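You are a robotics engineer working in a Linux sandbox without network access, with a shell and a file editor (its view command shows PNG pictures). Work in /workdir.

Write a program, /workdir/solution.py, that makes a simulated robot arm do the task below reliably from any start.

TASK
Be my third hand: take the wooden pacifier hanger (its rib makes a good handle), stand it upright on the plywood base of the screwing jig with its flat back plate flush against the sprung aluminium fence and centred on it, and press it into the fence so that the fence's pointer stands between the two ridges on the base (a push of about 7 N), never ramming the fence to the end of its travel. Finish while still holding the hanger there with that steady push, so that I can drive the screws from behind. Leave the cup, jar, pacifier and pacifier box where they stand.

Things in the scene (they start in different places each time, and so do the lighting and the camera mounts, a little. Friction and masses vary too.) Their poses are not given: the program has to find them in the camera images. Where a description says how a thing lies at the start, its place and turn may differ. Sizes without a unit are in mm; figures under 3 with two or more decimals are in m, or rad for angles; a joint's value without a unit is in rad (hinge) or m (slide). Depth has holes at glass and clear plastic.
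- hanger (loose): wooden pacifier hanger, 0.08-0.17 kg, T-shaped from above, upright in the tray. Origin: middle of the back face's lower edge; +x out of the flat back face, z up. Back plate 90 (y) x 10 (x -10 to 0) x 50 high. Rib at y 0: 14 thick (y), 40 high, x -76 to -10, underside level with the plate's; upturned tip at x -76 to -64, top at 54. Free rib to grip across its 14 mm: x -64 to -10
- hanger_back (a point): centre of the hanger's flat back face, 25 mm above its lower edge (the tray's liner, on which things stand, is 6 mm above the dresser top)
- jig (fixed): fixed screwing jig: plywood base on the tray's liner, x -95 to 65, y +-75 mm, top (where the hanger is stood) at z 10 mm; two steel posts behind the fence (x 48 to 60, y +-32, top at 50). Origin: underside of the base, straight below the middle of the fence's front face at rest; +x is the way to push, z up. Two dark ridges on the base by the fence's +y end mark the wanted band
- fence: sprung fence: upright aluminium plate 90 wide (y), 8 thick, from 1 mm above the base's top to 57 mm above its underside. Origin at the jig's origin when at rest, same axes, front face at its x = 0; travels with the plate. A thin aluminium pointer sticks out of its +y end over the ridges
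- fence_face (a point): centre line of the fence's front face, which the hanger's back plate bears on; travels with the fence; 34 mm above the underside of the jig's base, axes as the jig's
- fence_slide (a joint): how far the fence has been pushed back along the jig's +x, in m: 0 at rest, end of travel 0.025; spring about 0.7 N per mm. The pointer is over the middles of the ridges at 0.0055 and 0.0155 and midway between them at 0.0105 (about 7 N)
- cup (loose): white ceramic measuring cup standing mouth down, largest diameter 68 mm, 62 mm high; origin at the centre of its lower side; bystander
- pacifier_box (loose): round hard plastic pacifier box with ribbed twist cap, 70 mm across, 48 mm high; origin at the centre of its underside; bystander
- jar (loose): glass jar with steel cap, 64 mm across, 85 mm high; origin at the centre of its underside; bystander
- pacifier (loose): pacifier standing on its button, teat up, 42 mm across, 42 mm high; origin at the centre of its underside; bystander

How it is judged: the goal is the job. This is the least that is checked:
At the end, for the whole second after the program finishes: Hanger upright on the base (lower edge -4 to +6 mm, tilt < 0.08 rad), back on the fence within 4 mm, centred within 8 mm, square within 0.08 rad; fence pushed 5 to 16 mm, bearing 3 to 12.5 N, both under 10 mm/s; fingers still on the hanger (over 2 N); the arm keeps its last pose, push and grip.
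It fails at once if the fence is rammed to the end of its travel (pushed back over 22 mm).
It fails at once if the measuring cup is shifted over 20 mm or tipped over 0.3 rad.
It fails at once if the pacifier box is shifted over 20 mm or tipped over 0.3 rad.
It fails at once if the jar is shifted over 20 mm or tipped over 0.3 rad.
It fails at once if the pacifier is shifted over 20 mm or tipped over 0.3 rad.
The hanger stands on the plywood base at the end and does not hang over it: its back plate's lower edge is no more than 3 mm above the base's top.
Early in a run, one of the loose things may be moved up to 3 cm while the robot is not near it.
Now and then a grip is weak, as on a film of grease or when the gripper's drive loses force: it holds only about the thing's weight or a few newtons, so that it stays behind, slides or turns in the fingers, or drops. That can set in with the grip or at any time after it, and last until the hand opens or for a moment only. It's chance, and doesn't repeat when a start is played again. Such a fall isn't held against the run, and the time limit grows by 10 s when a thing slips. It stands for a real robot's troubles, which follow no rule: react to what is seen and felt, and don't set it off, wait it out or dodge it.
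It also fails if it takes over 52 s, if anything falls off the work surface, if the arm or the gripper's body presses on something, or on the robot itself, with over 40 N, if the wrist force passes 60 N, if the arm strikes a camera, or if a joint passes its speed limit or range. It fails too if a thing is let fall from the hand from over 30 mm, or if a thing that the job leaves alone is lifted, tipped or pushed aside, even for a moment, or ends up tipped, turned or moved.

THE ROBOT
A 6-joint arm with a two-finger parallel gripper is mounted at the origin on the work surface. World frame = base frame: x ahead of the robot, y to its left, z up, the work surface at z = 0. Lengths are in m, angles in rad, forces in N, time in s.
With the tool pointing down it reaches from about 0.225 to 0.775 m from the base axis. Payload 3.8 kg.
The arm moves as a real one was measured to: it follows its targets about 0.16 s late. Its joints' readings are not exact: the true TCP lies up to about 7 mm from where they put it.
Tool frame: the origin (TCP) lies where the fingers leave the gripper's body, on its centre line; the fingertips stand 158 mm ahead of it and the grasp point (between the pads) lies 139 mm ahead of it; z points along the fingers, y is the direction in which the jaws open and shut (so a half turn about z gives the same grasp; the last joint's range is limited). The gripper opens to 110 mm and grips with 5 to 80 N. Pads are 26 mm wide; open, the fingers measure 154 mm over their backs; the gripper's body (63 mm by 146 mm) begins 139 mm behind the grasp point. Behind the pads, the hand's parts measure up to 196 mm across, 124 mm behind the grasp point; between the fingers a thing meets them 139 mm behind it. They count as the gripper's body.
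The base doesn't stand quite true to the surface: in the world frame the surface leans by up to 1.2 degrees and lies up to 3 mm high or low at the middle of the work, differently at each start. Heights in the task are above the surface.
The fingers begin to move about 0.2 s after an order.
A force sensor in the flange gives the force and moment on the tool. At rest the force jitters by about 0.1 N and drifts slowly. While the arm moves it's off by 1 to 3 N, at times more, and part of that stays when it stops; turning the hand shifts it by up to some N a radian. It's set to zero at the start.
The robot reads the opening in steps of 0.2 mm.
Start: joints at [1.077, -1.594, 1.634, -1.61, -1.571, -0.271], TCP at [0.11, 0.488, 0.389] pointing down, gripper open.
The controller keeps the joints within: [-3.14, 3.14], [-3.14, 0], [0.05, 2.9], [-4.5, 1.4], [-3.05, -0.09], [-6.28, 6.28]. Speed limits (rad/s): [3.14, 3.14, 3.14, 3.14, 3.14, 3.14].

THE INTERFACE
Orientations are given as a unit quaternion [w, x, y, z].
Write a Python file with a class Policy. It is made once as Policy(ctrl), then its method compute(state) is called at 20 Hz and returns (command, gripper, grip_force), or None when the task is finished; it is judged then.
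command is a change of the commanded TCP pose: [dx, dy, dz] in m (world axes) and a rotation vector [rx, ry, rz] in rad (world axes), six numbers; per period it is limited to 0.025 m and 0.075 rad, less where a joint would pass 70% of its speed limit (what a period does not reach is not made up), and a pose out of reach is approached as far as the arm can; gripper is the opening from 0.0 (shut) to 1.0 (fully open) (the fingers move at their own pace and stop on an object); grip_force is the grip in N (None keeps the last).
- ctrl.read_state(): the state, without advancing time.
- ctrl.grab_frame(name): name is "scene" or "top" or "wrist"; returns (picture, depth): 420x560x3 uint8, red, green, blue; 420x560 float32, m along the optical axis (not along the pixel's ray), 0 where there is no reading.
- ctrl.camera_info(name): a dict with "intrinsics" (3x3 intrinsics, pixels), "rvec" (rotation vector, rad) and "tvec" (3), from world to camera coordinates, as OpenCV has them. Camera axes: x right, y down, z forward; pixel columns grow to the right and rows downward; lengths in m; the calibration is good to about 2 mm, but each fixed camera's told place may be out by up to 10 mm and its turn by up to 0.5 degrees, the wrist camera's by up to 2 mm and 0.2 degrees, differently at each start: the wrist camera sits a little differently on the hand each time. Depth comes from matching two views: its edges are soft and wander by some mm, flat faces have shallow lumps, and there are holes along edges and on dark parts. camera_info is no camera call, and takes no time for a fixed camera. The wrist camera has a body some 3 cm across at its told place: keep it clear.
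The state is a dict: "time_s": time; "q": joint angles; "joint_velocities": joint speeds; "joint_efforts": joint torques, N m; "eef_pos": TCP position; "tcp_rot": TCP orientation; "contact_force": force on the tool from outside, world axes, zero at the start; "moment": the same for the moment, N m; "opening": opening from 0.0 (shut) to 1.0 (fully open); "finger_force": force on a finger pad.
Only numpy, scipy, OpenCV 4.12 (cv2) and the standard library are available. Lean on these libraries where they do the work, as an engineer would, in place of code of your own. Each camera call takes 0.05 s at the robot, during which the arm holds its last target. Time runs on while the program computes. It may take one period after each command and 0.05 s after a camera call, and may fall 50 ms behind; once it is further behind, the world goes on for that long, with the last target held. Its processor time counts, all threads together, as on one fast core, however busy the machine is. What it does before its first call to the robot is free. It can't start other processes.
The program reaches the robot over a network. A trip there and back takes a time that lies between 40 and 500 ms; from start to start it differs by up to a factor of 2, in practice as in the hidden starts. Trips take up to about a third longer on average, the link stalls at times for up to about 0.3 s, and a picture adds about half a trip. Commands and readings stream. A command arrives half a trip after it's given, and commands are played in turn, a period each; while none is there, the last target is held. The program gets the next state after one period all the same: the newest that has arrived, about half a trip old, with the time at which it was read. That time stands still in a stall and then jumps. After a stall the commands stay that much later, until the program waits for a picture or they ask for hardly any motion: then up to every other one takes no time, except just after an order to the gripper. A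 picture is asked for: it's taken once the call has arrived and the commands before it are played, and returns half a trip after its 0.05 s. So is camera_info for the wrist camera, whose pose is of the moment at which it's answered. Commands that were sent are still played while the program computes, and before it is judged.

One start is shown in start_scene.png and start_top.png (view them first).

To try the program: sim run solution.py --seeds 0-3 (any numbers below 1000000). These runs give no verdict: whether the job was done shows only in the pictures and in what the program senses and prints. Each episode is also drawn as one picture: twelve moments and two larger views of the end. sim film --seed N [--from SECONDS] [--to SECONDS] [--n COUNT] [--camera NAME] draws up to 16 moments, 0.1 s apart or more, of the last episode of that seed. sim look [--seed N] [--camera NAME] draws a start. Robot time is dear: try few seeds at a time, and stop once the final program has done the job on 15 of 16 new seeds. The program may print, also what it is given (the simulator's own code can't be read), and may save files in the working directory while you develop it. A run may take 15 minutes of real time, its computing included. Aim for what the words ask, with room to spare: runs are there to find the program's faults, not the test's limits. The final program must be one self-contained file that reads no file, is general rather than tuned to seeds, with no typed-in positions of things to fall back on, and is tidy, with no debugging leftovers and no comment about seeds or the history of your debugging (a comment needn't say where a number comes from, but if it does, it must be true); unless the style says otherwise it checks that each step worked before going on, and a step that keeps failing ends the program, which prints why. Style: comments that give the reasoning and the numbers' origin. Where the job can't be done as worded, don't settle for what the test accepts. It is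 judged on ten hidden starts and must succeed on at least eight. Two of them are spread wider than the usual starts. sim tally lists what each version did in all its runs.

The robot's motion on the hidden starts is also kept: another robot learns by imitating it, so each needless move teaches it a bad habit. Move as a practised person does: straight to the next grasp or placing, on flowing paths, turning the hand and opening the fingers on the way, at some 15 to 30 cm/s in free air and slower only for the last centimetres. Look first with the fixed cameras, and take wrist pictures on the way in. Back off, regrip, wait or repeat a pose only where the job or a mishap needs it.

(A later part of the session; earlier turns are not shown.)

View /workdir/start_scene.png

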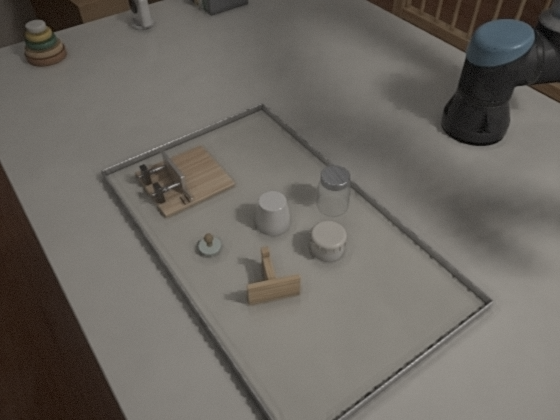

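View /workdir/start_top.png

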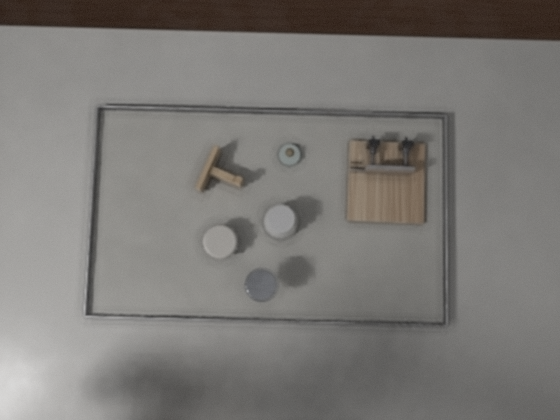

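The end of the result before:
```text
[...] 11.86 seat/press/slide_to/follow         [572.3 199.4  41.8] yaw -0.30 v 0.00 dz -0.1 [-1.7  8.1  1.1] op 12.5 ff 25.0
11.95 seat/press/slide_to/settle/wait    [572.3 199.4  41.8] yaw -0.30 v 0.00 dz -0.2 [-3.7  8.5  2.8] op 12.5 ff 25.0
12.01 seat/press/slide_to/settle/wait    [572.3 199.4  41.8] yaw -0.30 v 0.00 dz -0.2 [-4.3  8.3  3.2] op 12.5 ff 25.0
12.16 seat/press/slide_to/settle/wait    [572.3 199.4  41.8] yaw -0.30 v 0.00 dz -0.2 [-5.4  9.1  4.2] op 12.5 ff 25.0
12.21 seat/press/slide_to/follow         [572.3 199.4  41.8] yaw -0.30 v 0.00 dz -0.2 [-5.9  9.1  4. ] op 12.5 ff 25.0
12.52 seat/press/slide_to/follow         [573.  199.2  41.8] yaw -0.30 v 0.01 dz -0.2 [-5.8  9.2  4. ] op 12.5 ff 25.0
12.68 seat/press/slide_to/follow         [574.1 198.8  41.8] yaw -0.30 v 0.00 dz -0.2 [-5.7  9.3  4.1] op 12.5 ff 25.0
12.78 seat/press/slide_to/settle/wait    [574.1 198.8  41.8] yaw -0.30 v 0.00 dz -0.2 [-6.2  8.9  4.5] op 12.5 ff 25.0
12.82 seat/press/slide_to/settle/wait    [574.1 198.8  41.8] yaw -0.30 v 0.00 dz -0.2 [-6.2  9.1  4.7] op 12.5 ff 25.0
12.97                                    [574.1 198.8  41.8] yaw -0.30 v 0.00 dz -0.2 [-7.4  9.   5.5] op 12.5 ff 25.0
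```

```bash
cd /workdir; cat > dev/t2.py <<'E'
import sys,pickle,glob
sys.path.insert(0,'dev');from t1 import *
rows=[]
for f in sys.argv[1:]:
    d=pickle.load(open(f'data/{f}.pkl','rb'));print(f);row=[]
    for p in d['pics'][2:]:
        if p['name']!='wrist':continue
        v=View(p['frame'],p['K'],p['camera']);tool=p['tool']
        try: J,sl=measure_jig(v,p['jig'])
        except Mishap as e: print(e);continue
        e=tool@np.linalg.inv(GRASP)
        try:H=held_hanger(v,tool,e,J,sl,[0,2] if sl>.004 else [0,2,4])
        except Mishap as e: print(e);continue
        # pointer / ridges, independently
        Q=v.points_in(J);g=p['frame'][0].astype('f4').mean(-1)
        xs=np.arange(-.005,.03,.0001)
        def prof(z,y0,y1): return v.sample(g,apply(J,np.array([[[x,y,z] for x in xs] for y in np.linspace(y0,y1,8)]))).mean(0)
        pr=prof(.002,.062,.07)
        print('  t %.1f'%p['state']['time_s'],'jig',*show(J),'slide %.2f'%(sl*1e3),'inhand',*show(relative(e,H)),'nominal in jig',show(relative(J,e))[0])
        P=np.array([[[x,y,.002] for y in np.arange(.082,.04,-.0002)] for x in np.arange(.028,-.006,-.0002)])
        im=v.sample(p['frame'][0][...,::-1].copy(),apply(J,P))
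        for x in(0,.01,.02):cv2.line(im,(0,int((.028-x)/.0002)),(15,int((.028-x)/.0002)),(0,0,255))
        row.append(im)
    rows.append(np.hstack([row[0],row[-1]]))
cv2.imwrite('pics/a.png',cv2.resize(np.vstack(rows),None,fx=2,fy=2))
E
python3 dev/t2.py r_639_69 r_499_-145 r_585_199
```

View /workdir/pics/a.png

```text
r_639_69
  t 8.3 jig [623.   65.7  15.4] [ 0.011  0.011 -0.299] slide 1.12 inhand [-0.1  0.  -0.7] [0.    0.002 0.   ] nominal in jig [-16.6   8.5  73.1]
  t 11.1 jig [623.8  65.7  15.4] [ 0.012  0.012 -0.299] slide 9.87 inhand [-0.5 -0.  -0.4] [-0.  0.  0.] nominal in jig [ 9.8 -0.1  0.1]
r_499_-145
  t 7.2 jig [ 493.6 -137.4   10.9] [ 0.015 -0.011  0.048] slide 1.27 inhand [0.4 0.  0.1] [ 0.     0.008 -0.   ] nominal in jig [-23.1  -7.4  72.9]
  t 10.2 jig [ 494.5 -137.2   11.2] [ 0.014 -0.01   0.046] slide 9.50 inhand [0.1 0.  0.3] [0. 0. 0.] nominal in jig [ 8.8 -0.  -0.6]
  t 10.9 jig [ 494.6 -139.2   11.1] [ 0.014 -0.009  0.046] slide 11.49 inhand [ 0.2 -0.   0.5] [ 0.  0. -0.] nominal in jig [10.7  1.9 -0.6]
r_585_199
  t 9.3 jig [585.6 194.9  13.9] [-0.01   0.022 -0.303] slide 0.93 inhand [-0.1 -0.  -0.2] [ 0.    -0.004 -0.   ] nominal in jig [-32.9   3.1  74.6]
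  t 12.4 jig [586.8 195.   14.4] [-0.01   0.021 -0.3  ] slide 9.31 inhand [-0.7  0.   0.1] [-0.  0.  0.] nominal in jig [ 9.3 -0.3 -0.1]
  t 13.2 jig [586.9 195.   14.5] [-0.008  0.024 -0.301] slide 10.91 inhand [-0.7  0.   0.1] [-0.  0.  0.] nominal in jig [11.  -0.4 -0.2]
```

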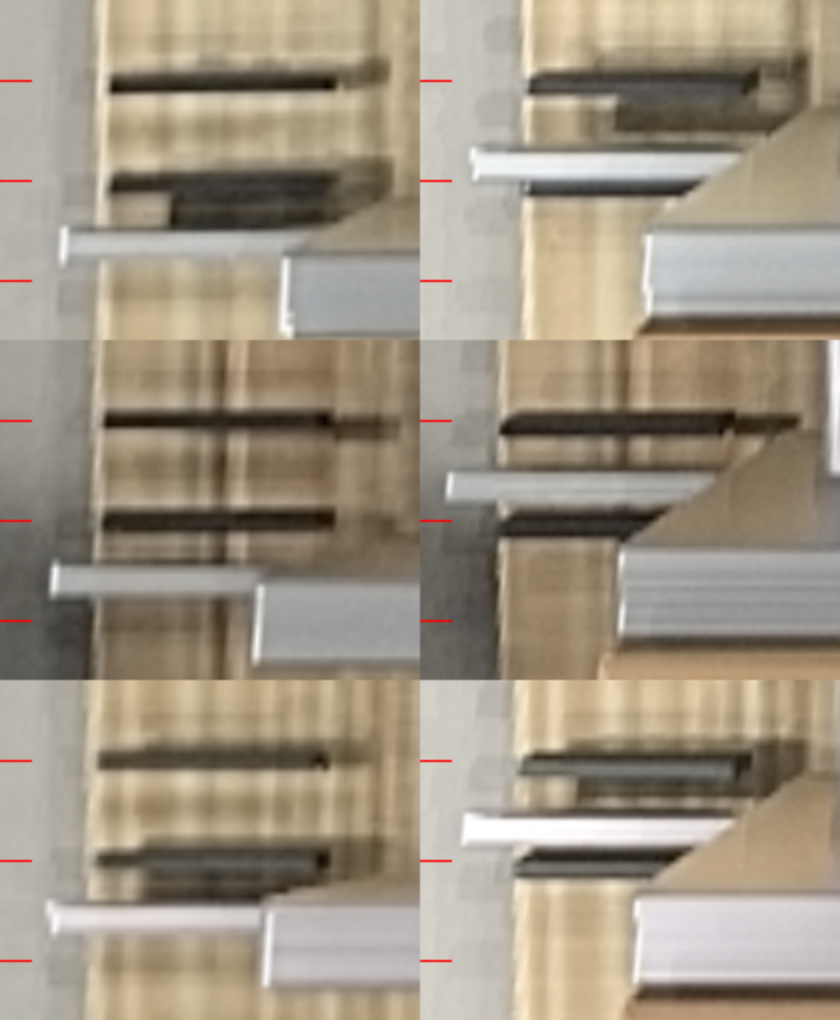

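```bash
cd /workdir; cat > dev/t3.py <<'E'
import sys,pickle,glob
sys.path.insert(0,'dev');from t1 import *
np.set_printoptions(precision=1)
for f in sys.argv[1:]:
    d=pickle.load(open(f'data/{f}.pkl','rb'));print(f)
    for p in d['pics'][2:]:
        if p['name']!='wrist':continue
        v=View(p['frame'],p['K'],p['camera'])
        J,sl=measure_jig(v,p['jig'])
        print(' ',show(J)[0],*[np.percentile(wood_edge(v,J,a,b,o)@np.array(o),[15,50,85])*1e3 for a,b,o in(((BASE_FAR, -0.07, 0), (BASE_FAR, 0.07, 0), (1, 0, 0)),((0,.075,0),(.06,.075,0),(0,1,0)),((0,-.075,0),(.06,-.075,0),(0,-1,0)))],'%.1f'%(sl*1e3))
E
python3 dev/t3.py r_639_69 r_499_-145 r_585_199
python3 - <<'E'
import sys;sys.path.insert(0,'/workdir/dev');from ed import Ed
with Ed() as r:
    r('''    fall = profiles[:, :-6] - profiles[:, 6:]               # over 1.5 mm, about the edge's blur
    return (line + np.outer(steps[3 + fall.argmax(axis=1)], outward))[fall.max(axis=1) > 0.03]
''','''    # Grain and shadows give steep slopes too, so go by the level: the edge is where the redness
    # last stands half way between the wood's and that of the grey at the profile's outer end.
    wood, grey = profiles[:, :12].mean(axis=1), profiles[:, -4:].mean(axis=1)
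    last = len(steps) - 1 - (profiles[:, ::-1] > (wood + grey)[:, None] / 2).argmax(axis=1)
    return (line + np.outer(steps[last], outward))[wood - grey > 0.04]
''')
E
python3 dev/t3.py r_639_69 r_499_-145 r_585_199;python3 dev/t1.py | grep 'jig'
```

```text
r_639_69
  [623.   65.7  15.4] [64.8 65.  65.8] [72.2 72.5 73.5] [74.8 75.  75. ] 1.1
  [623.8  65.7  15.4] [64.8 65.  65.2] [72.  72.2 72.2] [74.8 75.  75. ] 9.9
r_499_-145
  [ 493.6 -137.4   10.9] [65.  65.  65.4] [72.5 72.8 73. ] [74.8 74.9 75. ] 1.3
  [ 494.5 -137.2   11.2] [64.8 65.  65. ] [72.8 72.8 73. ] [74.8 74.8 75. ] 9.5
  [ 494.6 -139.2   11.1] [65. 65. 65.] [74.8 74.8 75. ] [72.8 73.  73. ] 11.5
r_585_199
  [585.6 194.9  13.9] [65.  65.  65.2] [73.8 74.  74.2] [74.5 74.8 74.8] 0.9
  [586.8 195.   14.4] [65.  65.  65.2] [73.2 73.5 73.5] [74.8 74.8 75. ] 9.3
  [586.9 195.   14.5] [64.8 65.  65. ] [73.2 73.5 73.5] [74.8 74.8 75. ] 10.9
r_639_69
  [622.2  64.   15.4] [65.  65.  65.9] [74.8 74.8 74.9] [73.  73.2 73.2] 1.2
  [623.9  65.7  15.4] [64.8 65.  65.2] [72.8 72.8 72.8] [74.8 75.  75. ] 9.5
r_499_-145
  [ 493.7 -138.9   10.9] [64.8 65.  65. ] [74.8 74.8 75. ] [73.2 73.2 73.2] 0.8
  [ 494.4 -137.1   11.2] [65. 65. 65.] [73. 73. 73.] [74.8 74.8 75. ] 9.3
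  [ 494.6 -139.2   11.1] [65. 65. 65.] [74.8 74.8 75. ] [73. 73. 73.] 11.0
r_585_199
  [585.7 195.3  13.9] [64.8 65.  65. ] [73.5 73.5 73.7] [74.8 74.8 74.8] 0.7
  [587.  195.1  14.4] [64.8 65.  65.2] [73.2 73.2 73.2] [74.8 74.8 74.8] 8.8
  [587.  195.2  14.5] [64.8 65.  65.2] [73.2 73.2 73.2] [74.8 74.8 75. ] 10.3
    jig (array([607.3, 123.8,  18.6]), array([ 0.01 ,  0.016, -0.35 ])) 0.69 (array([-8.6,  9.7, 97.9]), array([-0.011, -0.034,  0.008])) 0.008
    jig (array([607. , 122.4,  18.5]), array([ 0.011,  0.018, -0.35 ])) 0.86 (array([-7.8, 10.5, 42.7]), array([-0.011, -0.041,  0.009])) 0.008
    jig (array([607.1, 122. ,  18.6]), array([ 0.01 ,  0.018, -0.349])) 0.54 (array([-6.9, 10.5,  1.9]), array([-0.01 , -0.05 ,  0.007])) 0.008
    jig (array([608.2, 123.4,  18.9]), array([ 0.01 ,  0.016, -0.348])) 11.0 (array([11.,  9.,  1.]), array([-0.011, -0.013,  0.007])) 0.008
    jig (array([ 540.3, -204.3,   14. ]), array([0.016, 0.025, 0.305])) 0.28 (array([-19.1,  12.5,  99.3]), array([-0.016,  0.002,  0.005])) 0.008
    jig (array([ 540.5, -204.4,   14. ]), array([0.015, 0.025, 0.307])) 0.6 (array([-17.6,  11.7,  44.1]), array([-0.014, -0.01 ,  0.004])) 0.008
    jig (array([ 540.9, -205.6,   14.2]), array([0.015, 0.025, 0.304])) 0.9 (array([-16.4,  12.3,   0.8]), array([-0.015, -0.013,  0.006])) 0.008
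    jig (array([ 540.9, -204.3,   14.4]), array([0.014, 0.025, 0.304])) 9.06 (array([ 9.6, 11.1,  0.9]), array([-0.014, -0.023,  0.006])) 0.007
```

```bash
cd /workdir; python3 - <<'E'
import sys;sys.path.insert(0,'/workdir/dev');from ed import Ed
with Ed() as r:
    a=r.s.index('def refine_jig');b=r.s.index('def measure_jig')
    r.s=r.s[:a]+'''def refine_jig(view, jig):
    """Exact pose of the jig from the base's far and side edges, given it to a few mm."""
    far, side = BASE_FAR, BASE_HALF_WIDTH
    edges = [(wood_edge(view, jig, start, end, outward), np.array(outward), np.dot(start, outward))
             for start, end, outward in (((far, -0.07, 0), (far, 0.07, 0), (1, 0, 0)),
                                         ((-0.01, side, 0), (0.06, side, 0), (0, 1, 0)),
                                         ((-0.01, -side, 0), (0.06, -side, 0), (0, -1, 0)))]
    if min(len(points) for points, _, _ in edges) < 5:
        raise Mishap("the base's edges do not show")

    # All edges show about 1 mm inside the stated size, so that inset is fitted too.
    def misses(values):
        return np.concatenate([local(planar(*values[:3]), points) @ outward - distance + values[3]
                               for points, outward, distance in edges])

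    fit = least_squares(misses, np.zeros(4), loss="soft_l1", f_scale=0.0003, gtol=None,
                        x_scale=[0.001, 0.001, 0.02, 0.001])
    return jig @ planar(*fit.x[:3])


'''+r.s[b:]
E
python3 dev/t3.py r_639_69 r_499_-145 r_585_199;python3 dev/t1.py | grep 'jig'
```

```text
r_639_69
  [623.6  64.5  15.4] [63.8 64.  64.8] [73.8 74.  74.2] [73.8 74.  74. ] 0.1
  [624.8  64.1  15.3] [63.5 63.8 63.8] [73.5 73.6 73.8] [73.8 73.8 73.8] 8.2
r_499_-145
  [ 494.7 -138.    10.9] [63.8 64.  64. ] [74.  74.  74.2] [74. 74. 74.] -0.3
  [ 495.6 -138.1   11.2] [63.8 63.8 63.8] [73.8 73.8 74. ] [73.8 73.8 73.8] 8.1
  [ 495.7 -138.2   11.2] [63.8 63.8 63.8] [73.8 74.  74. ] [73.8 73.8 73.8] 9.9
r_585_199
  [586.2 194.6  13.9] [64.2 64.2 64.4] [74.  74.  74.2] [74.2 74.2 74.2] -0.0
  [587.7 194.   14.4] [63.8 64.  64. ] [74. 74. 74.] [74. 74. 74.] 7.8
  [587.7 194.1  14.5] [63.8 64.  64.2] [74. 74. 74.] [74. 74. 74.] 9.4
    jig (array([607.8, 122.9,  18.6]), array([ 0.01 ,  0.016, -0.349])) -0.1 (array([-9.4, 10.3, 97.9]), array([-0.011, -0.034,  0.008])) 0.009
    jig (array([608.1, 122.7,  18.5]), array([ 0.011,  0.018, -0.349])) -0.06 (array([-8.8,  9.9, 42.7]), array([-0.011, -0.041,  0.008])) 0.009
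    jig (array([608.3, 122.4,  18.6]), array([ 0.01 ,  0.018, -0.348])) -0.47 (array([-7.9,  9.7,  1.9]), array([-0.01 , -0.05 ,  0.007])) 0.01
    jig (array([608.8, 122.3,  18.8]), array([ 0.01 ,  0.016, -0.347])) 10.01 (array([10. ,  9.8,  1. ]), array([-0.011, -0.013,  0.006])) 0.009
    jig (array([ 541.1, -204.6,   14. ]), array([0.016, 0.025, 0.305])) -0.38 (array([-19.8,  12.9,  99.3]), array([-0.016,  0.002,  0.005])) 0.009
    jig (array([ 541.4, -204.7,   14. ]), array([0.015, 0.025, 0.307])) -0.14 (array([-18.3,  12.3,  44.1]), array([-0.014, -0.01 ,  0.004])) 0.009
    jig (array([ 541.6, -204.9,   14.2]), array([0.015, 0.025, 0.306])) 0.17 (array([-17.2,  11.9,   0.8]), array([-0.015, -0.013,  0.005])) 0.01
    jig (array([ 541.9, -204.6,   14.4]), array([0.014, 0.025, 0.303])) 8.24 (array([ 8.8, 11.7,  1. ]), array([-0.014, -0.023,  0.007])) 0.01
```

```bash
cd /workdir; python3 - <<'E'
import sys;sys.path.insert(0,'/workdir/dev');from ed import Ed
with Ed() as r:
    r('''            # The fence is unloaded now; what it reads (some 0.7 mm) is the measurement's own bias.
            at_rest = self.inspect(free=[0, 2, 4])
''','''            self.inspect(free=[0, 2, 4])
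''')
    r("self.press(at_rest)","self.press()");r("def press(self, at_rest):","def press(self):")
    r("slide = self.inspect(free=[0, 2]) - at_rest     #","slide = self.inspect(free=[0, 2])   #")
    r('''# Arm and fingers were measured to give about 4.5 N per mm on the base, so aiming 0.6 mm into it
# lets the base take the hanger's weight and little more.
STIFFNESS = 4500.0
PRELOAD = 0.0006
PUSH_YIELD = 0.0007         # how far the arm was measured to give way under the push
''','''# On the base, arm and fingers were measured at 4.5 to 9 N per mm, so aiming 0.4 mm into it lets
# it take the hanger's weight and little more.
STIFFNESS = 8000.0
PRELOAD = 0.0004
PUSH_YIELD = 0.0027         # how far arm and fingers were measured to give way under the push
''')
    r("if load() > 5.0:","if load() > 6.0:")
    a=r.s.index('    def slide_to');b=r.s.index('            slide = self.inspect(free=[0, 2])')
    r.s=r.s[:a]+'''    def advance(self):
        """How far the hanger's back is beyond the fence's place of rest, going by the arm."""
        return relative(self.jig, self.tool() @ np.linalg.inv(self.hold))[0, 3]

    def slide_by(self, distance):
        """Slide the hanger along the base, towards the fence if `distance` is positive."""
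        forward = self.jig[:3, 0]
        before = self.force() @ forward
        # A safeguard only: the spring alone gives 15 N at the 22 mm that count as ramming it.
        yield from self.follow(stroke(np.r_[forward * distance, np.zeros(3)], 0.03, ramp=0.3),
                               stop=lambda: before - self.force() @ forward > 12.0)
        yield from self.settle(0.01)

    def press(self):
        """Push the fence to the middle of its band; False if the hanger slips on the way."""
        free = self.force()
        distance = WANTED_SLIDE + PUSH_YIELD - self.advance()
        for _ in range(3):
            yield from self.slide_by(distance)
'''+r.s[b:]
    r("wanted = x + PUSH_YIELD + WANTED_SLIDE - slide","distance = WANTED_SLIDE - slide")
    r('''        if relative(self.jig, self.tool() @ np.linalg.inv(self.hold))[0, 3] > -FENCE_GAP / 2:
            yield from self.slide_to(-FENCE_GAP)
''','''        if self.advance() > -FENCE_GAP / 2:
            yield from self.slide_by(-FENCE_GAP - self.advance())
''')
E
sim run dev/run.py --seeds 5-12
```

```text
seed 5: ran (12.24 s, 0.05 s of it while the program computed)
  peaks (forces smoothed over 0.04 s; joint_speed as a share of its limit): {'wrist_N': 13.61, 'joint_speed': 0.34}
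  printed:
     10.9 s: holding: fence at 10.6 mm, push 9.5 N, hanger 0.4 mm off the fence, -0.3 mm off centre, -0.1 mm above the base, turned -0.002 and tilted 0.001 rad
    r_521_-222 load 8.08405357260314
seed 6: ran (17.26 s, 0.06 s of it while the program computed)
  peaks (forces smoothed over 0.04 s; joint_speed as a share of its limit): {'wrist_N': 12.83, 'joint_speed': 0.55}
  printed:
      6.1 s: the grip has lost force
      6.8 s: the hanger has left the fingers
     15.9 s: holding: fence at 10.0 mm, push 10.8 N, hanger 0.2 mm off the fence, 0.2 mm off centre, -0.4 mm above the base, turned -0.000 and tilted 0.002 rad
    r_584_184 load 1.4442321974234762
seed 7: ran (12.11 s, 0.1 s of it while the program computed)
  peaks (forces smoothed over 0.04 s; joint_speed as a share of its limit): {'wrist_N': 15.09, 'joint_speed': 0.27}
  printed:
     10.7 s: holding: fence at 10.5 mm, push 8.8 N, hanger 0.3 mm off the fence, -0.1 mm off centre, 0.0 mm above the base, turned -0.002 and tilted 0.003 rad
    r_639_-208 load 8.872310650560328
seed 8: ran (12.6 s, 0.05 s of it while the program computed)
  peaks (forces smoothed over 0.04 s; joint_speed as a share of its limit): {'wrist_N': 18.26, 'joint_speed': 0.53}
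  printed:
     11.3 s: holding: fence at 10.9 mm, push 11.9 N, hanger 0.2 mm off the fence, -0.1 mm off centre, -0.0 mm above the base, turned -0.001 and tilted 0.001 rad
    r_569_168 load 5.5481919277590315
seed 9: ran (11.02 s, 0.05 s of it while the program computed)
  peaks (forces smoothed over 0.04 s; joint_speed as a share of its limit): {'wrist_N': 16.5, 'joint_speed': 0.2}
  printed:
      9.7 s: holding: fence at 11.1 mm, push 10.8 N, hanger 0.3 mm off the fence, -0.4 mm off centre, -0.1 mm above the base, turned -0.002 and tilted 0.001 rad
    r_620_-107 load 5.4352716602219155
seed 10: ran (13.54 s, 0.05 s of it while the program computed)
  peaks (forces smoothed over 0.04 s; joint_speed as a share of its limit): {'wrist_N': 15.85, 'joint_speed': 0.5}
  printed:
     12.2 s: holding: fence at 10.6 mm, push 5.8 N, hanger 0.2 mm off the fence, 0.2 mm off centre, 0.1 mm above the base, turned 0.000 and tilted 0.004 rad
    r_552_157 load 15.957146887456188
seed 11: ran (12.85 s, 0.05 s of it while the program computed)
  peaks (forces smoothed over 0.04 s; joint_speed as a share of its limit): {'wrist_N': 12.38, 'joint_speed': 0.57}
  printed:
     11.5 s: holding: fence at 10.0 mm, push 5.8 N, hanger 0.2 mm off the fence, -0.4 mm off centre, -0.1 mm above the base, turned -0.000 and tilted 0.002 rad
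    r_533_104 load 11.93218515986961
seed 12: ran (12.27 s)
  peaks (forces smoothed over 0.04 s; joint_speed as a share of its limit): {'wrist_N': 14.28, 'joint_speed': 0.36}
  printed:
     10.9 s: holding: fence at 11.0 mm, push 9.3 N, hanger 0.5 mm off the fence, -0.1 mm off centre, 0.0 mm above the base, turned -0.001 and tilted 0.002 rad
    r_630_-130 load 9.268488572752458
seed 5 drawn, picture: /workdir/pics/film_19_5.png
seed 6 drawn, picture: /workdir/pics/film_19_6.png
seed 7 drawn, picture: /workdir/pics/film_19_7.png
seed 8 drawn, picture: /workdir/pics/film_19_8.png
seed 9 drawn, picture: /workdir/pics/film_19_9.png
seed 10 drawn, picture: /workdir/pics/film_19_10.png
seed 11 drawn, picture: /workdir/pics/film_19_11.png
seed 12 drawn, picture: /workdir/pics/film_19_12.png
8 run
```

```bash
cd /workdir; python3 dev/lg.py r_584_184 2 5.4 10.5; python3 dev/lg.py r_552_157 1 9.8 12.5; python3 dev/t2.py r_552_157 r_533_104 r_569_168 r_630_-130
```

View /workdir/pics/film_19_6.png

```text
5.45 pick/grip/wait                     [ 567.2 -202.3   35.4] yaw 2.06 v 0.00 dz 17.6 [-3.9  0.1 -0.2] op 38.0 ff 0.0
5.54 pick/grip/wait                     [ 567.2 -202.3   35.4] yaw 2.06 v 0.00 dz 7.3 [-4.4 -0.4  0.5] op 38.0 ff 0.0
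5.65 pick/grip/wait                     [ 567.2 -202.3   35.4] yaw 2.06 v 0.00 dz 2.0 [-4.   0.3  0.2] op 38.0 ff 0.0
5.75 pick/grip/wait                     [ 567.2 -202.3   35.4] yaw 2.06 v 0.00 dz 0.5 [-4.8  0.6  0.6] op 38.0 ff 0.0
5.85 pick/grip/wait                     [ 567.2 -202.3   35.4] yaw 2.06 v 0.00 dz 0.1 [-4.7  0.   0.5] op 18.1 ff 0.0
5.90 carry/follow                       [ 567.2 -202.3   35.5] yaw 2.06 v 0.00 dz -0.0 [-4.7  0.5  1.3] op 12.3 ff 25.0
5.95 carry/follow                       [ 567.2 -202.3   36.3] yaw 2.06 v 0.02 dz -0.9 [-4.8  0.7  1.5] op 12.3 ff 25.0
6.05 carry/follow                       [ 567.2 -202.3   42.6] yaw 2.06 v 0.08 dz -7.2 [-5.1  0.6  2. ] op 12.3 ff 25.0
6.15 carry/follow                       [ 567.2 -202.3   57. ] yaw 2.06 v 0.17 dz -21.6 [-4.5  0.5 -0.2] op 13.6 ff 6.5
6.25 carry/follow                       [ 567.1 -201.6   78.5] yaw 2.05 v 0.23 dz -41.6 [-4.5  0.8 -0.3] op 13.6 ff 6.3
6.34 carry/follow                       [ 566.6 -196.6  102.7] yaw 2.03 v 0.25 dz -60.3 [-4.8  0.9 -2. ] op 13.4 ff 6.3
6.45 carry/follow                       [ 565.5 -184.8  124.3] yaw 1.96 v 0.25 dz -67.9 [-5.  -0.3 -2.5] op 12.5 ff 6.2
6.54 carry/follow                       [ 563.8 -168.1  137.7] yaw 1.87 v 0.19 dz -63.6 [-4.8 -0.8 -0.8] op 3.0 ff 0.0
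6.65 carry/follow                       [ 563.  -159.4  143. ] yaw 1.82 v 0.07 dz -44.7 [-5.6 -1.  -1. ] op 0.4 ff 0.0
6.75 search/follow                      [ 562.9 -158.4  143.7] yaw 1.82 v 0.00 dz -24.7 [-3.8  0.5 -0.1] op 0.4 ff 0.0
6.85 search/follow                      [ 562.9 -158.4  143.7] yaw 1.82 v 0.00 dz -10.5 [-3.8  1.4  1.6] op 0.4 ff 0.0
6.95 search/settle/wait                 [ 562.9 -158.4  143.7] yaw 1.82 v 0.00 dz -3.4 [-3.3  1.4  1.4] op 0.4 ff 0.0
7.05 search/settle/wait                 [ 562.9 -158.4  143.7] yaw 1.82 v 0.00 dz -0.9 [-4.   0.9  0.4] op 0.4 ff 0.0
7.15 pick/follow                        [ 562.9 -158.5  143.7] yaw 1.82 v 0.00 dz -0.3 [-3.3 -0.2  0. ] op 20.3 ff 0.0
7.48 pick/follow                        [ 563.8 -161.9  143.2] yaw 1.83 v 0.05 dz 0.4 [-3.2 -0.4  0.1] op 38.0 ff 0.0
7.58 pick/follow                        [ 566.4 -172.4  141.9] yaw 1.87 v 0.13 dz 1.7 [-3.2 -0.4  0.1] op 38.0 ff 0.0
7.67 pick/follow                        [ 570.5 -188.9  139.9] yaw 1.92 v 0.18 dz 3.7 [-2.8  0.7 -0. ] op 38.0 ff 0.0
7.78 pick/follow                        [ 574.9 -206.7  137.7] yaw 1.99 v 0.18 dz 5.4 [-4.1  2.   0.2] op 38.0 ff 0.0
7.88 pick/follow                        [ 578.4 -220.7  136. ] yaw 2.04 v 0.13 dz 5.9 [-3.7  1.5  1.5] op 38.0 ff 0.0
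7.98 pick/follow                        [ 580.1 -227.4  135.1] yaw 2.06 v 0.05 dz 4.9 [-4.   0.3 -0.3] op 38.0 ff 0.0
8.08 pick/follow                        [ 580.3 -228.4  135. ] yaw 2.06 v 0.00 dz 3.0 [-4.1 -0.9 -0.6] op 38.0 ff 0.0
8.13 pick/settle/wait                   [ 580.3 -228.4  135. ] yaw 2.06 v 0.00 dz 2.1 [-4.8 -0.3  0.3] op 38.0 ff 0.0
8.18 pick/settle/wait                   [ 580.3 -228.4  135. ] yaw 2.06 v 0.00 dz 1.4 [-3.3 -0.6  0.3] op 38.0 ff 0.0
8.28 pick/settle/wait                   [ 580.3 -228.4  135. ] yaw 2.06 v 0.00 dz 0.5 [-4.3  0.3 -0.2] op 38.0 ff 0.0
8.38 pick/settle/wait                   [ 580.3 -228.4  135. ] yaw 2.06 v 0.00 dz 0.1 [-5.1  0.1  0.1] op 38.0 ff 0.0
8.43 pick/follow                        [ 580.2 -228.2  134.9] yaw 2.06 v 0.01 dz 0.1 [-4.5  0.9  0.2] op 38.0 ff 0.0
8.69 pick/follow                        [ 579.5 -226.4  134. ] yaw 2.06 v 0.04 dz 1.0 [-4.9  0.9  0.4] op 38.0 ff 0.0
8.79 pick/follow                        [ 576.1 -218.3  127.3] yaw 2.06 v 0.13 dz 7.7 [-4.6  1.1  0.3] op 38.0 ff 0.0
8.89 pick/follow                        [ 573.  -211.5  112.3] yaw 2.06 v 0.18 dz 22.6 [-5.1  0.4  0.6] op 38.0 ff 0.0
8.99 pick/follow                        [ 571.2 -208.8   90.9] yaw 2.06 v 0.23 dz 42.2 [-3.9  0.   1.2] op 38.0 ff 0.0
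9.09 pick/follow                        [ 569.4 -206.2   68. ] yaw 2.06 v 0.23 dz 58.5 [-4.   0.2  1.5] op 38.0 ff 0.0
9.19 pick/follow                        [ 567.9 -204.1   49.3] yaw 2.06 v 0.17 dz 63.6 [-3.9 -0.6  2.1] op 38.0 ff 0.0
9.28 pick/follow                        [ 567.1 -202.9   38.7] yaw 2.06 v 0.09 dz 56.4 [-4.5  0.1 -0. ] op 38.0 ff 0.0
9.39 pick/follow                        [ 566.8 -202.5   35.5] yaw 2.06 v 0.02 dz 36.7 [-3.5 -0.4 -1. ] op 38.0 ff 0.0
9.48 pick/grip/wait                     [ 566.8 -202.5   35.4] yaw 2.06 v 0.00 dz 20.1 [-4.4  1.  -1. ] op 38.0 ff 0.0
9.59 pick/grip/wait                     [ 566.8 -202.5   35.4] yaw 2.06 v 0.00 dz 7.3 [-4.   0.3 -0.7] op 38.0 ff 0.0
9.68 pick/grip/wait                     [ 566.8 -202.5   35.4] yaw 2.06 v 0.00 dz 2.7 [-4.9  0.4  0.1] op 38.0 ff 0.0
9.79 pick/grip/wait                     [ 566.8 -202.5   35.4] yaw 2.06 v 0.00 dz 0.6 [-4.5 -0.1  0.4] op 38.0 ff 0.0
9.89 pick/grip/wait                     [ 566.8 -202.5   35.4] yaw 2.06 v 0.00 dz 0.1 [-4.8  0.3  0.3] op 18.1 ff 0.0
9.94 carry/follow                       [ 566.8 -202.5   35.5] yaw 2.06 v 0.00 dz -0.0 [-5.2  0.5  1.4] op 12.3 ff 25.0
9.99 carry/follow                       [ 566.8 -202.5   36.3] yaw 2.06 v 0.02 dz -0.9 [-5.2  0.6  1.7] op 12.3 ff 25.0
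10.09 carry/follow                       [ 566.8 -202.5   42.6] yaw 2.06 v 0.08 dz -7.2 [-5.5  0.7  1.9] op 12.3 ff 25.0
10.18 carry/follow                       [ 566.8 -202.5   57.1] yaw 2.06 v 0.17 dz -21.6 [-5.   0.5  1. ] op 12.3 ff 25.0
10.29 carry/follow                       [ 566.7 -201.8   78.6] yaw 2.05 v 0.23 dz -42.1 [-4.6  0.  -1.6] op 12.3 ff 25.0
10.38 carry/follow                       [ 566.3 -196.8  102.8] yaw 2.03 v 0.25 dz -61.8 [-5.4 -0.3 -3. ] op 12.3 ff 25.0
10.49 carry/follow                       [ 565.1 -184.9  124.4] yaw 1.96 v 0.25 dz -70.7 [-4.9  1.1 -2.8] op 12.3 ff 25.0
9.85 seat/set_down/follow               [517.4 162.5  56.3] yaw -0.26 v 0.12 dz 42.8 [2.8 2.3 0.4] op 12.5 ff 25.0
9.90 seat/set_down/follow               [517.4 162.5  51.2] yaw -0.26 v 0.10 dz 41.9 [ 3.8  2.7 -0.4] op 12.5 ff 25.0
9.96 seat/set_down/follow               [517.4 162.5  47.2] yaw -0.26 v 0.08 dz 38.5 [ 3.   1.9 -0. ] op 12.5 ff 25.0
10.01 seat/set_down/follow               [517.4 162.5  44.2] yaw -0.26 v 0.06 dz 34.8 [ 2.1  2.8 -1.3] op 12.5 ff 25.0
10.05 seat/set_down/follow               [517.4 162.5  42.3] yaw -0.26 v 0.04 dz 31.1 [ 2.2  2.3 -1.6] op 12.5 ff 25.0
10.10 seat/set_down/follow               [517.4 162.5  41.3] yaw -0.26 v 0.02 dz 25.7 [ 2.5  1.8 -1. ] op 12.5 ff 25.0
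10.15 seat/set_down/follow               [517.4 162.5  40.9] yaw -0.26 v 0.01 dz 20.0 [ 3.3  1.7 -0.9] op 12.5 ff 25.0
10.21 seat/set_down/follow               [517.4 162.5  40.9] yaw -0.26 v 0.00 dz 13.9 [ 3.1  2.8 -1.3] op 12.5 ff 25.0
10.25 seat/set_down/settle/wait          [517.4 162.5  40.9] yaw -0.26 v 0.00 dz 10.2 [ 2.8  1.2 -0.9] op 12.5 ff 25.0
10.30 seat/set_down/settle/wait          [517.4 162.5  40.9] yaw -0.26 v 0.00 dz 6.7 [ 3.3  2.4 -0.6] op 12.5 ff 25.0
10.34 seat/set_down/settle/wait          [517.4 162.5  40.9] yaw -0.26 v 0.00 dz 4.4 [ 3.4  2.6 -1.6] op 12.5 ff 25.0
10.40 seat/set_down/settle/wait          [517.4 162.5  40.9] yaw -0.26 v 0.00 dz 2.2 [ 3.7  2.7 -1. ] op 12.5 ff 25.0
10.45 seat/set_down/settle/wait          [517.4 162.5  40.9] yaw -0.26 v 0.00 dz 1.1 [1.4 1.9 5.2] op 12.5 ff 25.0
10.51 seat/set_down/settle/wait          [517.4 162.5  40.9] yaw -0.26 v 0.00 dz 0.9 [-1.   1.8 12. ] op 12.5 ff 25.0
10.56 seat/set_down/settle/wait          [517.4 162.5  40.9] yaw -0.26 v 0.00 dz 0.9 [-1.5  1.7 13.6] op 12.5 ff 25.0
10.59 seat/set_down/follow               [517.4 162.5  41. ] yaw -0.26 v 0.00 dz 0.8 [-1.6  2.  14. ] op 12.5 ff 25.0
10.65 seat/set_down/follow               [517.4 162.5  41.6] yaw -0.26 v 0.01 dz 0.1 [-1.9  1.8 14.7] op 12.5 ff 25.0
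10.70 seat/set_down/follow               [517.4 162.5  42.2] yaw -0.26 v 0.01 dz -0.5 [-1.9  1.9 14.9] op 12.5 ff 25.0
10.75 seat/set_down/follow               [517.4 162.5  42.3] yaw -0.26 v 0.00 dz -0.6 [-1.9  1.7 15.3] op 12.5 ff 25.0
10.80 seat/press/slide_by/follow         [517.5 162.5  42.3] yaw -0.26 v 0.00 dz -0.6 [-2.   1.7 15.3] op 12.5 ff 25.0
10.86 seat/press/slide_by/follow         [517.7 162.4  42.3] yaw -0.26 v 0.00 dz -0.6 [-1.1  1.8 13.1] op 12.5 ff 25.0
10.89 seat/press/slide_by/follow         [518.2 162.3  42.3] yaw -0.26 v 0.01 dz -0.5 [-0.   2.  10.4] op 12.5 ff 25.0
10.94 seat/press/slide_by/follow         [519.1 162.1  42.3] yaw -0.26 v 0.02 dz -0.3 [2.3 2.4 4.5] op 12.5 ff 25.0
11.00 seat/press/slide_by/follow         [520.3 161.7  42.2] yaw -0.26 v 0.03 dz -0.2 [3.3 2.9 0.4] op 12.5 ff 25.0
11.06 seat/press/slide_by/follow         [521.8 161.4  42.2] yaw -0.26 v 0.03 dz -0.1 [ 2.8  2.3 -0.6] op 12.5 ff 25.0
11.10 seat/press/slide_by/follow         [523.2 161.   42.2] yaw -0.26 v 0.03 dz -0.0 [ 2.7  2.5 -0.2] op 12.5 ff 25.0
11.15 seat/press/slide_by/follow         [524.6 160.6  42.1] yaw -0.26 v 0.03 dz 0.0 [ 2.9  2.3 -0.6] op 12.5 ff 25.0
11.20 seat/press/slide_by/follow         [526.1 160.2  42.1] yaw -0.26 v 0.03 dz 0.1 [ 2.8  2.5 -0.8] op 12.5 ff 25.0
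11.26 seat/press/slide_by/follow         [527.5 159.9  42. ] yaw -0.26 v 0.03 dz 0.1 [ 2.4  2.4 -1.3] op 12.5 ff 25.0
11.31 seat/press/slide_by/follow         [528.9 159.5  42. ] yaw -0.26 v 0.03 dz 0.1 [ 2.8  1.9 -0.9] op 12.5 ff 25.0
11.36 seat/press/slide_by/follow         [530.4 159.1  42. ] yaw -0.26 v 0.03 dz 0.1 [ 2.8  2.  -1. ] op 12.5 ff 25.0
11.40 seat/press/slide_by/follow         [531.8 158.7  41.9] yaw -0.26 v 0.03 dz 0.1 [ 2.9  2.5 -0.8] op 12.5 ff 25.0
11.45 seat/press/slide_by/follow         [533.  158.4  41.9] yaw -0.26 v 0.03 dz 0.1 [ 1.7  2.4 -0.5] op 12.5 ff 25.0
11.50 seat/press/slide_by/follow         [533.9 158.2  41.9] yaw -0.26 v 0.02 dz 0.1 [0.2 2.2 1.6] op 12.5 ff 25.0
11.55 seat/press/slide_by/follow         [534.4 158.1  41.8] yaw -0.26 v 0.01 dz 0.1 [-0.8  3.3  2.2] op 12.5 ff 25.0
11.61 seat/press/slide_by/follow         [534.6 158.   41.8] yaw -0.26 v 0.00 dz 0.0 [-1.9  2.7  3.8] op 12.5 ff 25.0
11.65 seat/press/slide_by/follow         [534.7 158.   41.8] yaw -0.26 v 0.00 dz -0.0 [-3.4  3.2  4.4] op 12.5 ff 25.0
11.71 seat/press/slide_by/settle/wait    [534.7 158.   41.8] yaw -0.26 v 0.00 dz -0.1 [-4.7  3.1  5.4] op 12.5 ff 25.0
11.75 seat/press/slide_by/settle/wait    [534.7 158.   41.8] yaw -0.26 v 0.00 dz -0.1 [-5.6  3.3  6.2] op 12.5 ff 25.0
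11.80 seat/press/slide_by/settle/wait    [534.7 158.   41.8] yaw -0.26 v 0.00 dz -0.1 [-6.1  3.5  6.6] op 12.5 ff 25.0
11.85 seat/press/slide_by/settle/wait    [534.7 158.   41.8] yaw -0.26 v 0.00 dz -0.1 [-7.1  3.   7.5] op 12.5 ff 25.0
11.90 seat/press/slide_by/settle/wait    [534.7 158.   41.8] yaw -0.26 v 0.00 dz -0.1 [-7.5  3.4  7.8] op 12.5 ff 25.0
11.95                                    [534.7 158.   41.8] yaw -0.26 v 0.00 dz -0.1 [-7.5  3.5  8. ] op 12.5 ff 25.0
r_552_157
  t 9.2 jig [546.7 154.9  14.2] [ 0.003  0.027 -0.255] slide -0.12 inhand [-0.3  0.   0.5] [0.   0.01 0.  ] nominal in jig [-27.7   3.7  75. ]
  t 12.2 jig [547.7 154.6  15. ] [ 0.004  0.026 -0.255] slide 10.59 inhand [-0.4  0.   0.8] [-0.  0.  0.] nominal in jig [10.8  0.2 -0.7]
r_533_104
  t 8.5 jig [538.1 102.1   8.7] [-0.009  0.002 -0.342] slide -0.26 inhand [ 0.2  0.  -0.4] [0.    0.006 0.   ] nominal in jig [-35.4  -0.5  74.8]
  t 11.5 jig [539.4 102.1   9.5] [-0.009  0.003 -0.341] slide 9.97 inhand [-0.6  0.  -0. ] [-0.  0. -0.] nominal in jig [10.3 -0.4 -0.1]
r_569_168
  t 8.4 jig [562.8 171.8  13.3] [0.    0.019 0.189] slide 0.04 inhand [ 0.2  0.  -0.3] [-0.    -0.002  0.   ] nominal in jig [-25.7  -4.3  74.3]
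  t 11.3 jig [563.9 172.1  13.7] [-0.     0.019  0.19 ] slide 10.87 inhand [-0.5  0.   0.2] [ 0.  0. -0.] nominal in jig [11.1 -0.1 -0.3]
r_630_-130
  t 8.1 jig [ 625.2 -136.2   16.8] [-0.001 -0.003 -0.236] slide -0.22 inhand [ 0.4  0.  -0. ] [ 0.    -0.009  0.   ] nominal in jig [-26.1   6.8  72.2]
  t 10.9 jig [ 626.2 -136.3   17.6] [-0.001 -0.003 -0.235] slide 11.03 inhand [-0.4  0.   0.2] [-0.  0. -0.] nominal in jig [10.9 -0.1 -0.2]
```

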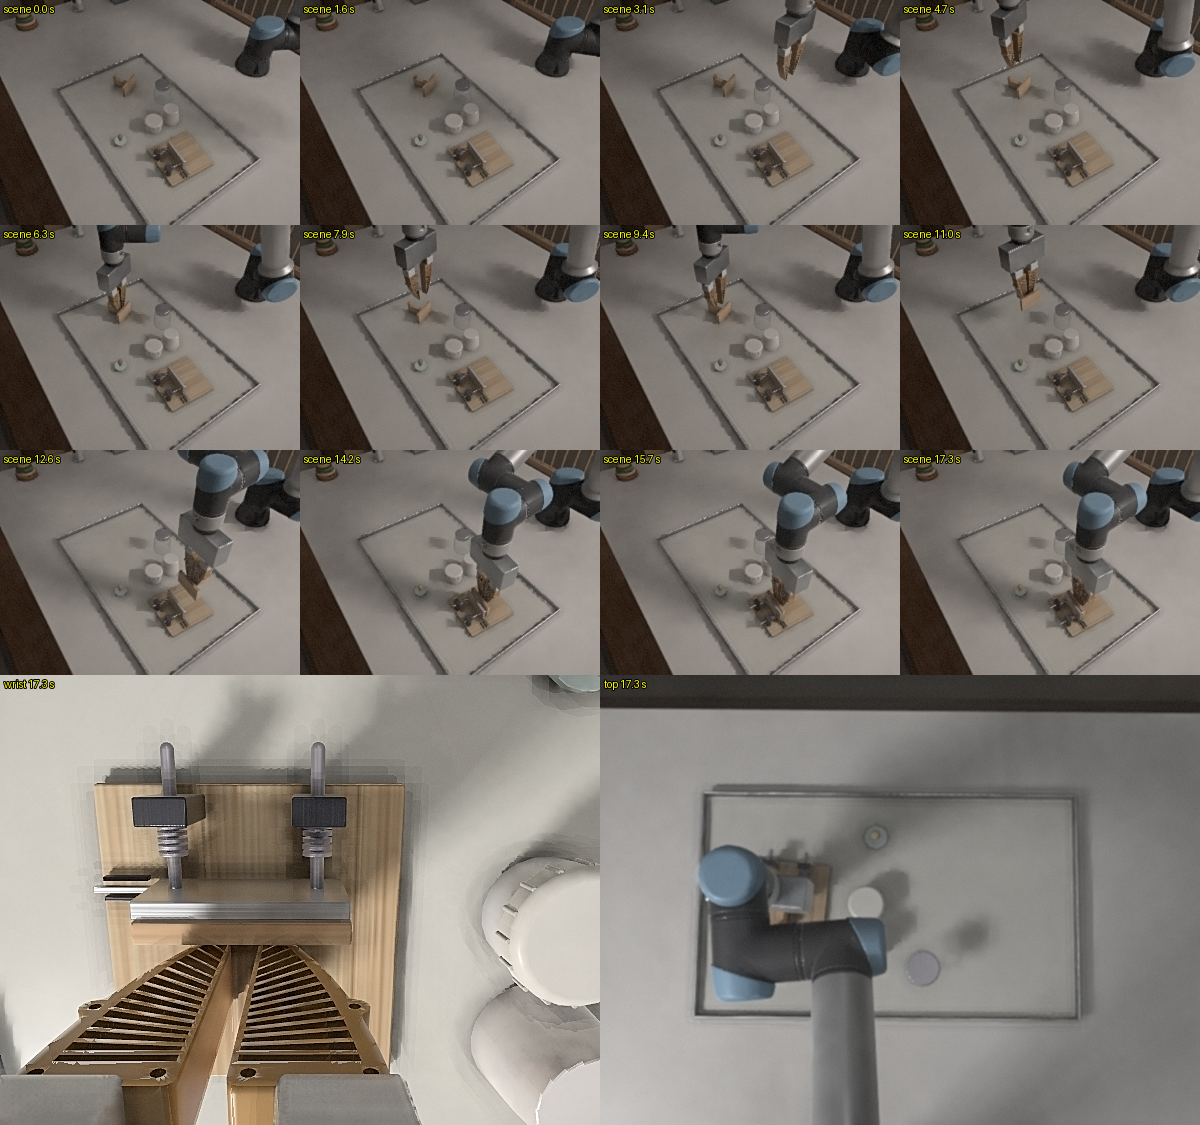

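```bash
cd /workdir; python3 - <<'E'
import sys;sys.path.insert(0,'/workdir/dev');from ed import Ed
with Ed() as r:
    r('''# On the base, arm and fingers were measured at 4.5 to 9 N per mm, so aiming 0.4 mm into it lets
# it take the hanger's weight and little more.
STIFFNESS = 8000.0
PRELOAD = 0.0004
''','''STIFFNESS = 10000.0         # of arm and fingers against the base: the stiffest that was measured
''')
    r("shift(-gap, 0.0, -PRELOAD)","shift(-gap)")
    r('''        free = self.force()[2]

        def load():
            return self.force()[2] - free
''','''        self.tare = self.force()    # the sensor drifts as the hand turns, and it turns no further

        def load():
            return self.force()[2] - self.tare[2]
''')
    r('''# creep on at 4 mm/s, for half of the room under the fingertips
            yield from self.follow([upward(-0.004 * PERIOD)] * 20,''','''# creep on by up to 3 mm; at 2.5 mm/s the lag overshoots under 1 mm
            yield from self.follow([upward(-0.0025 * PERIOD)] * 24,''')
    r('''        before = self.force() @ forward
        # A safeguard only: the spring alone gives 15 N at the 22 mm that count as ramming it.
        yield from self.follow(stroke(np.r_[forward * distance, np.zeros(3)], 0.03, ramp=0.3),
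                               stop=lambda: before - self.force() @ forward > 12.0)
''','''        yield from self.follow(stroke(np.r_[forward * distance, np.zeros(3)], 0.03, ramp=0.3),
                               stop=lambda: distance > 0 and self.push() > MOST_PUSH)
''')
    r('''    def slide_by(''','''    def push(self):
        return (self.tare - self.force()) @ self.jig[:3, 0]

    def slide_by(''')
    r("        free = self.force()\n","")
    r("push = (free - self.force()) @ self.jig[:3, 0]","push = self.push()")
    r("2.0 < push < 14.0","2.0 < push < MOST_PUSH + 2.0")
    r("WOOD = 0.11 ","MOST_PUSH = 15.0            # spring (7 N) and friction on the base were measured at up to 12 N\nWOOD = 0.11 ")
    r("self.hanger = self.jig = self.liner = self.skyline = None","self.hanger = self.jig = self.liner = self.skyline = self.tare = None")
    r('''        return None if command is None else (command, self.opening / FULL_OPENING, GRIP_FORCE)
''','''        if command is None:
            return None
        return command, self.opening / FULL_OPENING, 2 * GRIP_FORCE if self.weak else GRIP_FORCE
''')
    r('''        for _ in range(3):
            self.opening = 0.0
''','''        for _ in range(3):
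            self.opening, self.weak = 0.0, False
''')
    r("self.hold, self.weak = GRASP, False","self.hold = GRASP")
E
cat > dev/hook_drop.py <<'E'
_Q=Policy
class Policy(_Q):
    n=0;done=False;left=0
    def compute(s,st):
        r=super().compute(st)
        if r is None: return r
        if not s.done and s.where().startswith('carry'):
            s.n+=1
            if s.n==1: s.at=int(12+(abs(s.jig[0,3])*1e5)%1*28)
            if s.n==s.at: s.done=True;s.left=3;print('INJECT drop',s.at,st['time_s'],s.place)
        if s.left: s.left-=1; return r[0],0.17,r[2]
        return r
E
cat dev/run.py dev/hook_drop.py > dev/drop.py; sim run dev/drop.py --seeds 13-18
```

```text
seed 13: ran (18.2 s, 0.17 s of it while the program computed)
  peaks (forces smoothed over 0.04 s; joint_speed as a share of its limit): {'wrist_N': 15.95, 'joint_speed': 0.31}
  printed:
      3.4 s: the wrist camera does not show the hanger standing
    INJECT drop 26 7.2917 [ 0.5685236  -0.05588781  0.13720373  0.00595841  0.0205561   0.06532352]
      7.7 s: the grip has lost force
      8.1 s: the hanger has left the fingers
     16.9 s: holding: fence at 11.0 mm, push 11.6 N, hanger -0.0 mm off the fence, -0.0 mm off centre, 0.2 mm above the base, turned -0.001 and tilted 0.002 rad
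    r_593_-158 load 8.82075460794309
seed 14: ran (30.65 s, 0.05 s of it while the program computed)
  peaks (forces smoothed over 0.04 s; joint_speed as a share of its limit): {'wrist_N': 2.79, 'joint_speed': 0.56}
  printed:
    INJECT drop 31 6.85 [ 5.85305557e-01 -2.05780024e-04  1.42244679e-01 -9.44785752e-03
      5.52342238e-04 -9.52031832e-01]
      7.2 s: the grip has lost force
      7.5 s: the hanger has left the fingers
     14.1 s: the wrist camera does not show the hanger standing
     17.6 s: no camera shows the hanger standing
     23.1 s: the wrist camera does not show the hanger standing
     29.3 s: the wrist camera does not show the hanger standing
     29.3 s: giving up: the job has gone wrong 5 times
    r_602_-137 load None
seed 15: ran (22.99 s, 0.06 s of it while the program computed)
  peaks (forces smoothed over 0.04 s; joint_speed as a share of its limit): {'wrist_N': 15.23, 'joint_speed': 0.53}
  printed:
    INJECT drop 21 6.5667 [ 0.54748272 -0.128065    0.1384629   0.0178283   0.00384824  1.53873155]
      7.2 s: the grip has lost force
      7.6 s: the hanger has left the fingers
     21.6 s: holding: fence at 10.6 mm, push 11.1 N, hanger 0.5 mm off the fence, 0.1 mm off centre, -0.1 mm above the base, turned -0.001 and tilted 0.002 rad
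    r_627_181 load 1.3785724015018632
seed 16: ran (18.0 s, 0.06 s of it while the program computed)
  peaks (forces smoothed over 0.04 s; joint_speed as a share of its limit): {'wrist_N': 14.81, 'joint_speed': 0.49}
  printed:
    INJECT drop 26 6.8667 [ 0.59402055 -0.05413677  0.14270658 -0.00517977  0.01352768 -1.32606716]
      7.2 s: the grip has lost force
      7.6 s: the hanger has left the fingers
     16.6 s: holding: fence at 10.8 mm, push 12.2 N, hanger 0.2 mm off the fence, -0.2 mm off centre, 0.2 mm above the base, turned 0.001 and tilted 0.002 rad
    r_667_-229 load 7.416132398393455
seed 17: ran (18.11 s)
  peaks (forces smoothed over 0.04 s; joint_speed as a share of its limit): {'wrist_N': 2.45, 'joint_speed': 0.47}
  printed:
    INJECT drop 19 5.8917 [0.54097435 0.00805386 0.1244577  0.01961656 0.00410121 0.59229094]
      6.4 s: the grip has lost force
      6.8 s: the hanger has left the fingers
      9.7 s: the wrist camera does not show the hanger standing
     12.9 s: no camera shows the hanger standing
     15.1 s: no camera shows the hanger standing
     16.8 s: no camera shows the hanger standing
     16.8 s: giving up: the job has gone wrong 5 times
    r_643_190 load None
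seed 18: ran (17.23 s, 0.06 s of it while the program computed)
  peaks (forces smoothed over 0.04 s; joint_speed as a share of its limit): {'wrist_N': 16.14, 'joint_speed': 0.32}
  printed:
    INJECT drop 14 5.7833 [ 0.63262409  0.1894513   0.13957469  0.00231028 -0.0060698   2.19533669]
      6.1 s: the grip has lost force
      6.5 s: the hanger has left the fingers
     15.9 s: holding: fence at 10.7 mm, push 12.7 N, hanger 0.1 mm off the fence, -0.2 mm off centre, -0.2 mm above the base, turned -0.003 and tilted 0.001 rad
    r_589_-150 load 2.391096228776779
seed 13 drawn, picture: /workdir/pics/film_25_13.png
seed 14 drawn, picture: /workdir/pics/film_25_14.png
seed 15 drawn, picture: /workdir/pics/film_25_15.png
seed 16 drawn, picture: /workdir/pics/film_25_16.png
seed 17 drawn, picture: /workdir/pics/film_25_17.png
seed 18 drawn, picture: /workdir/pics/film_25_18.png
6 run
```

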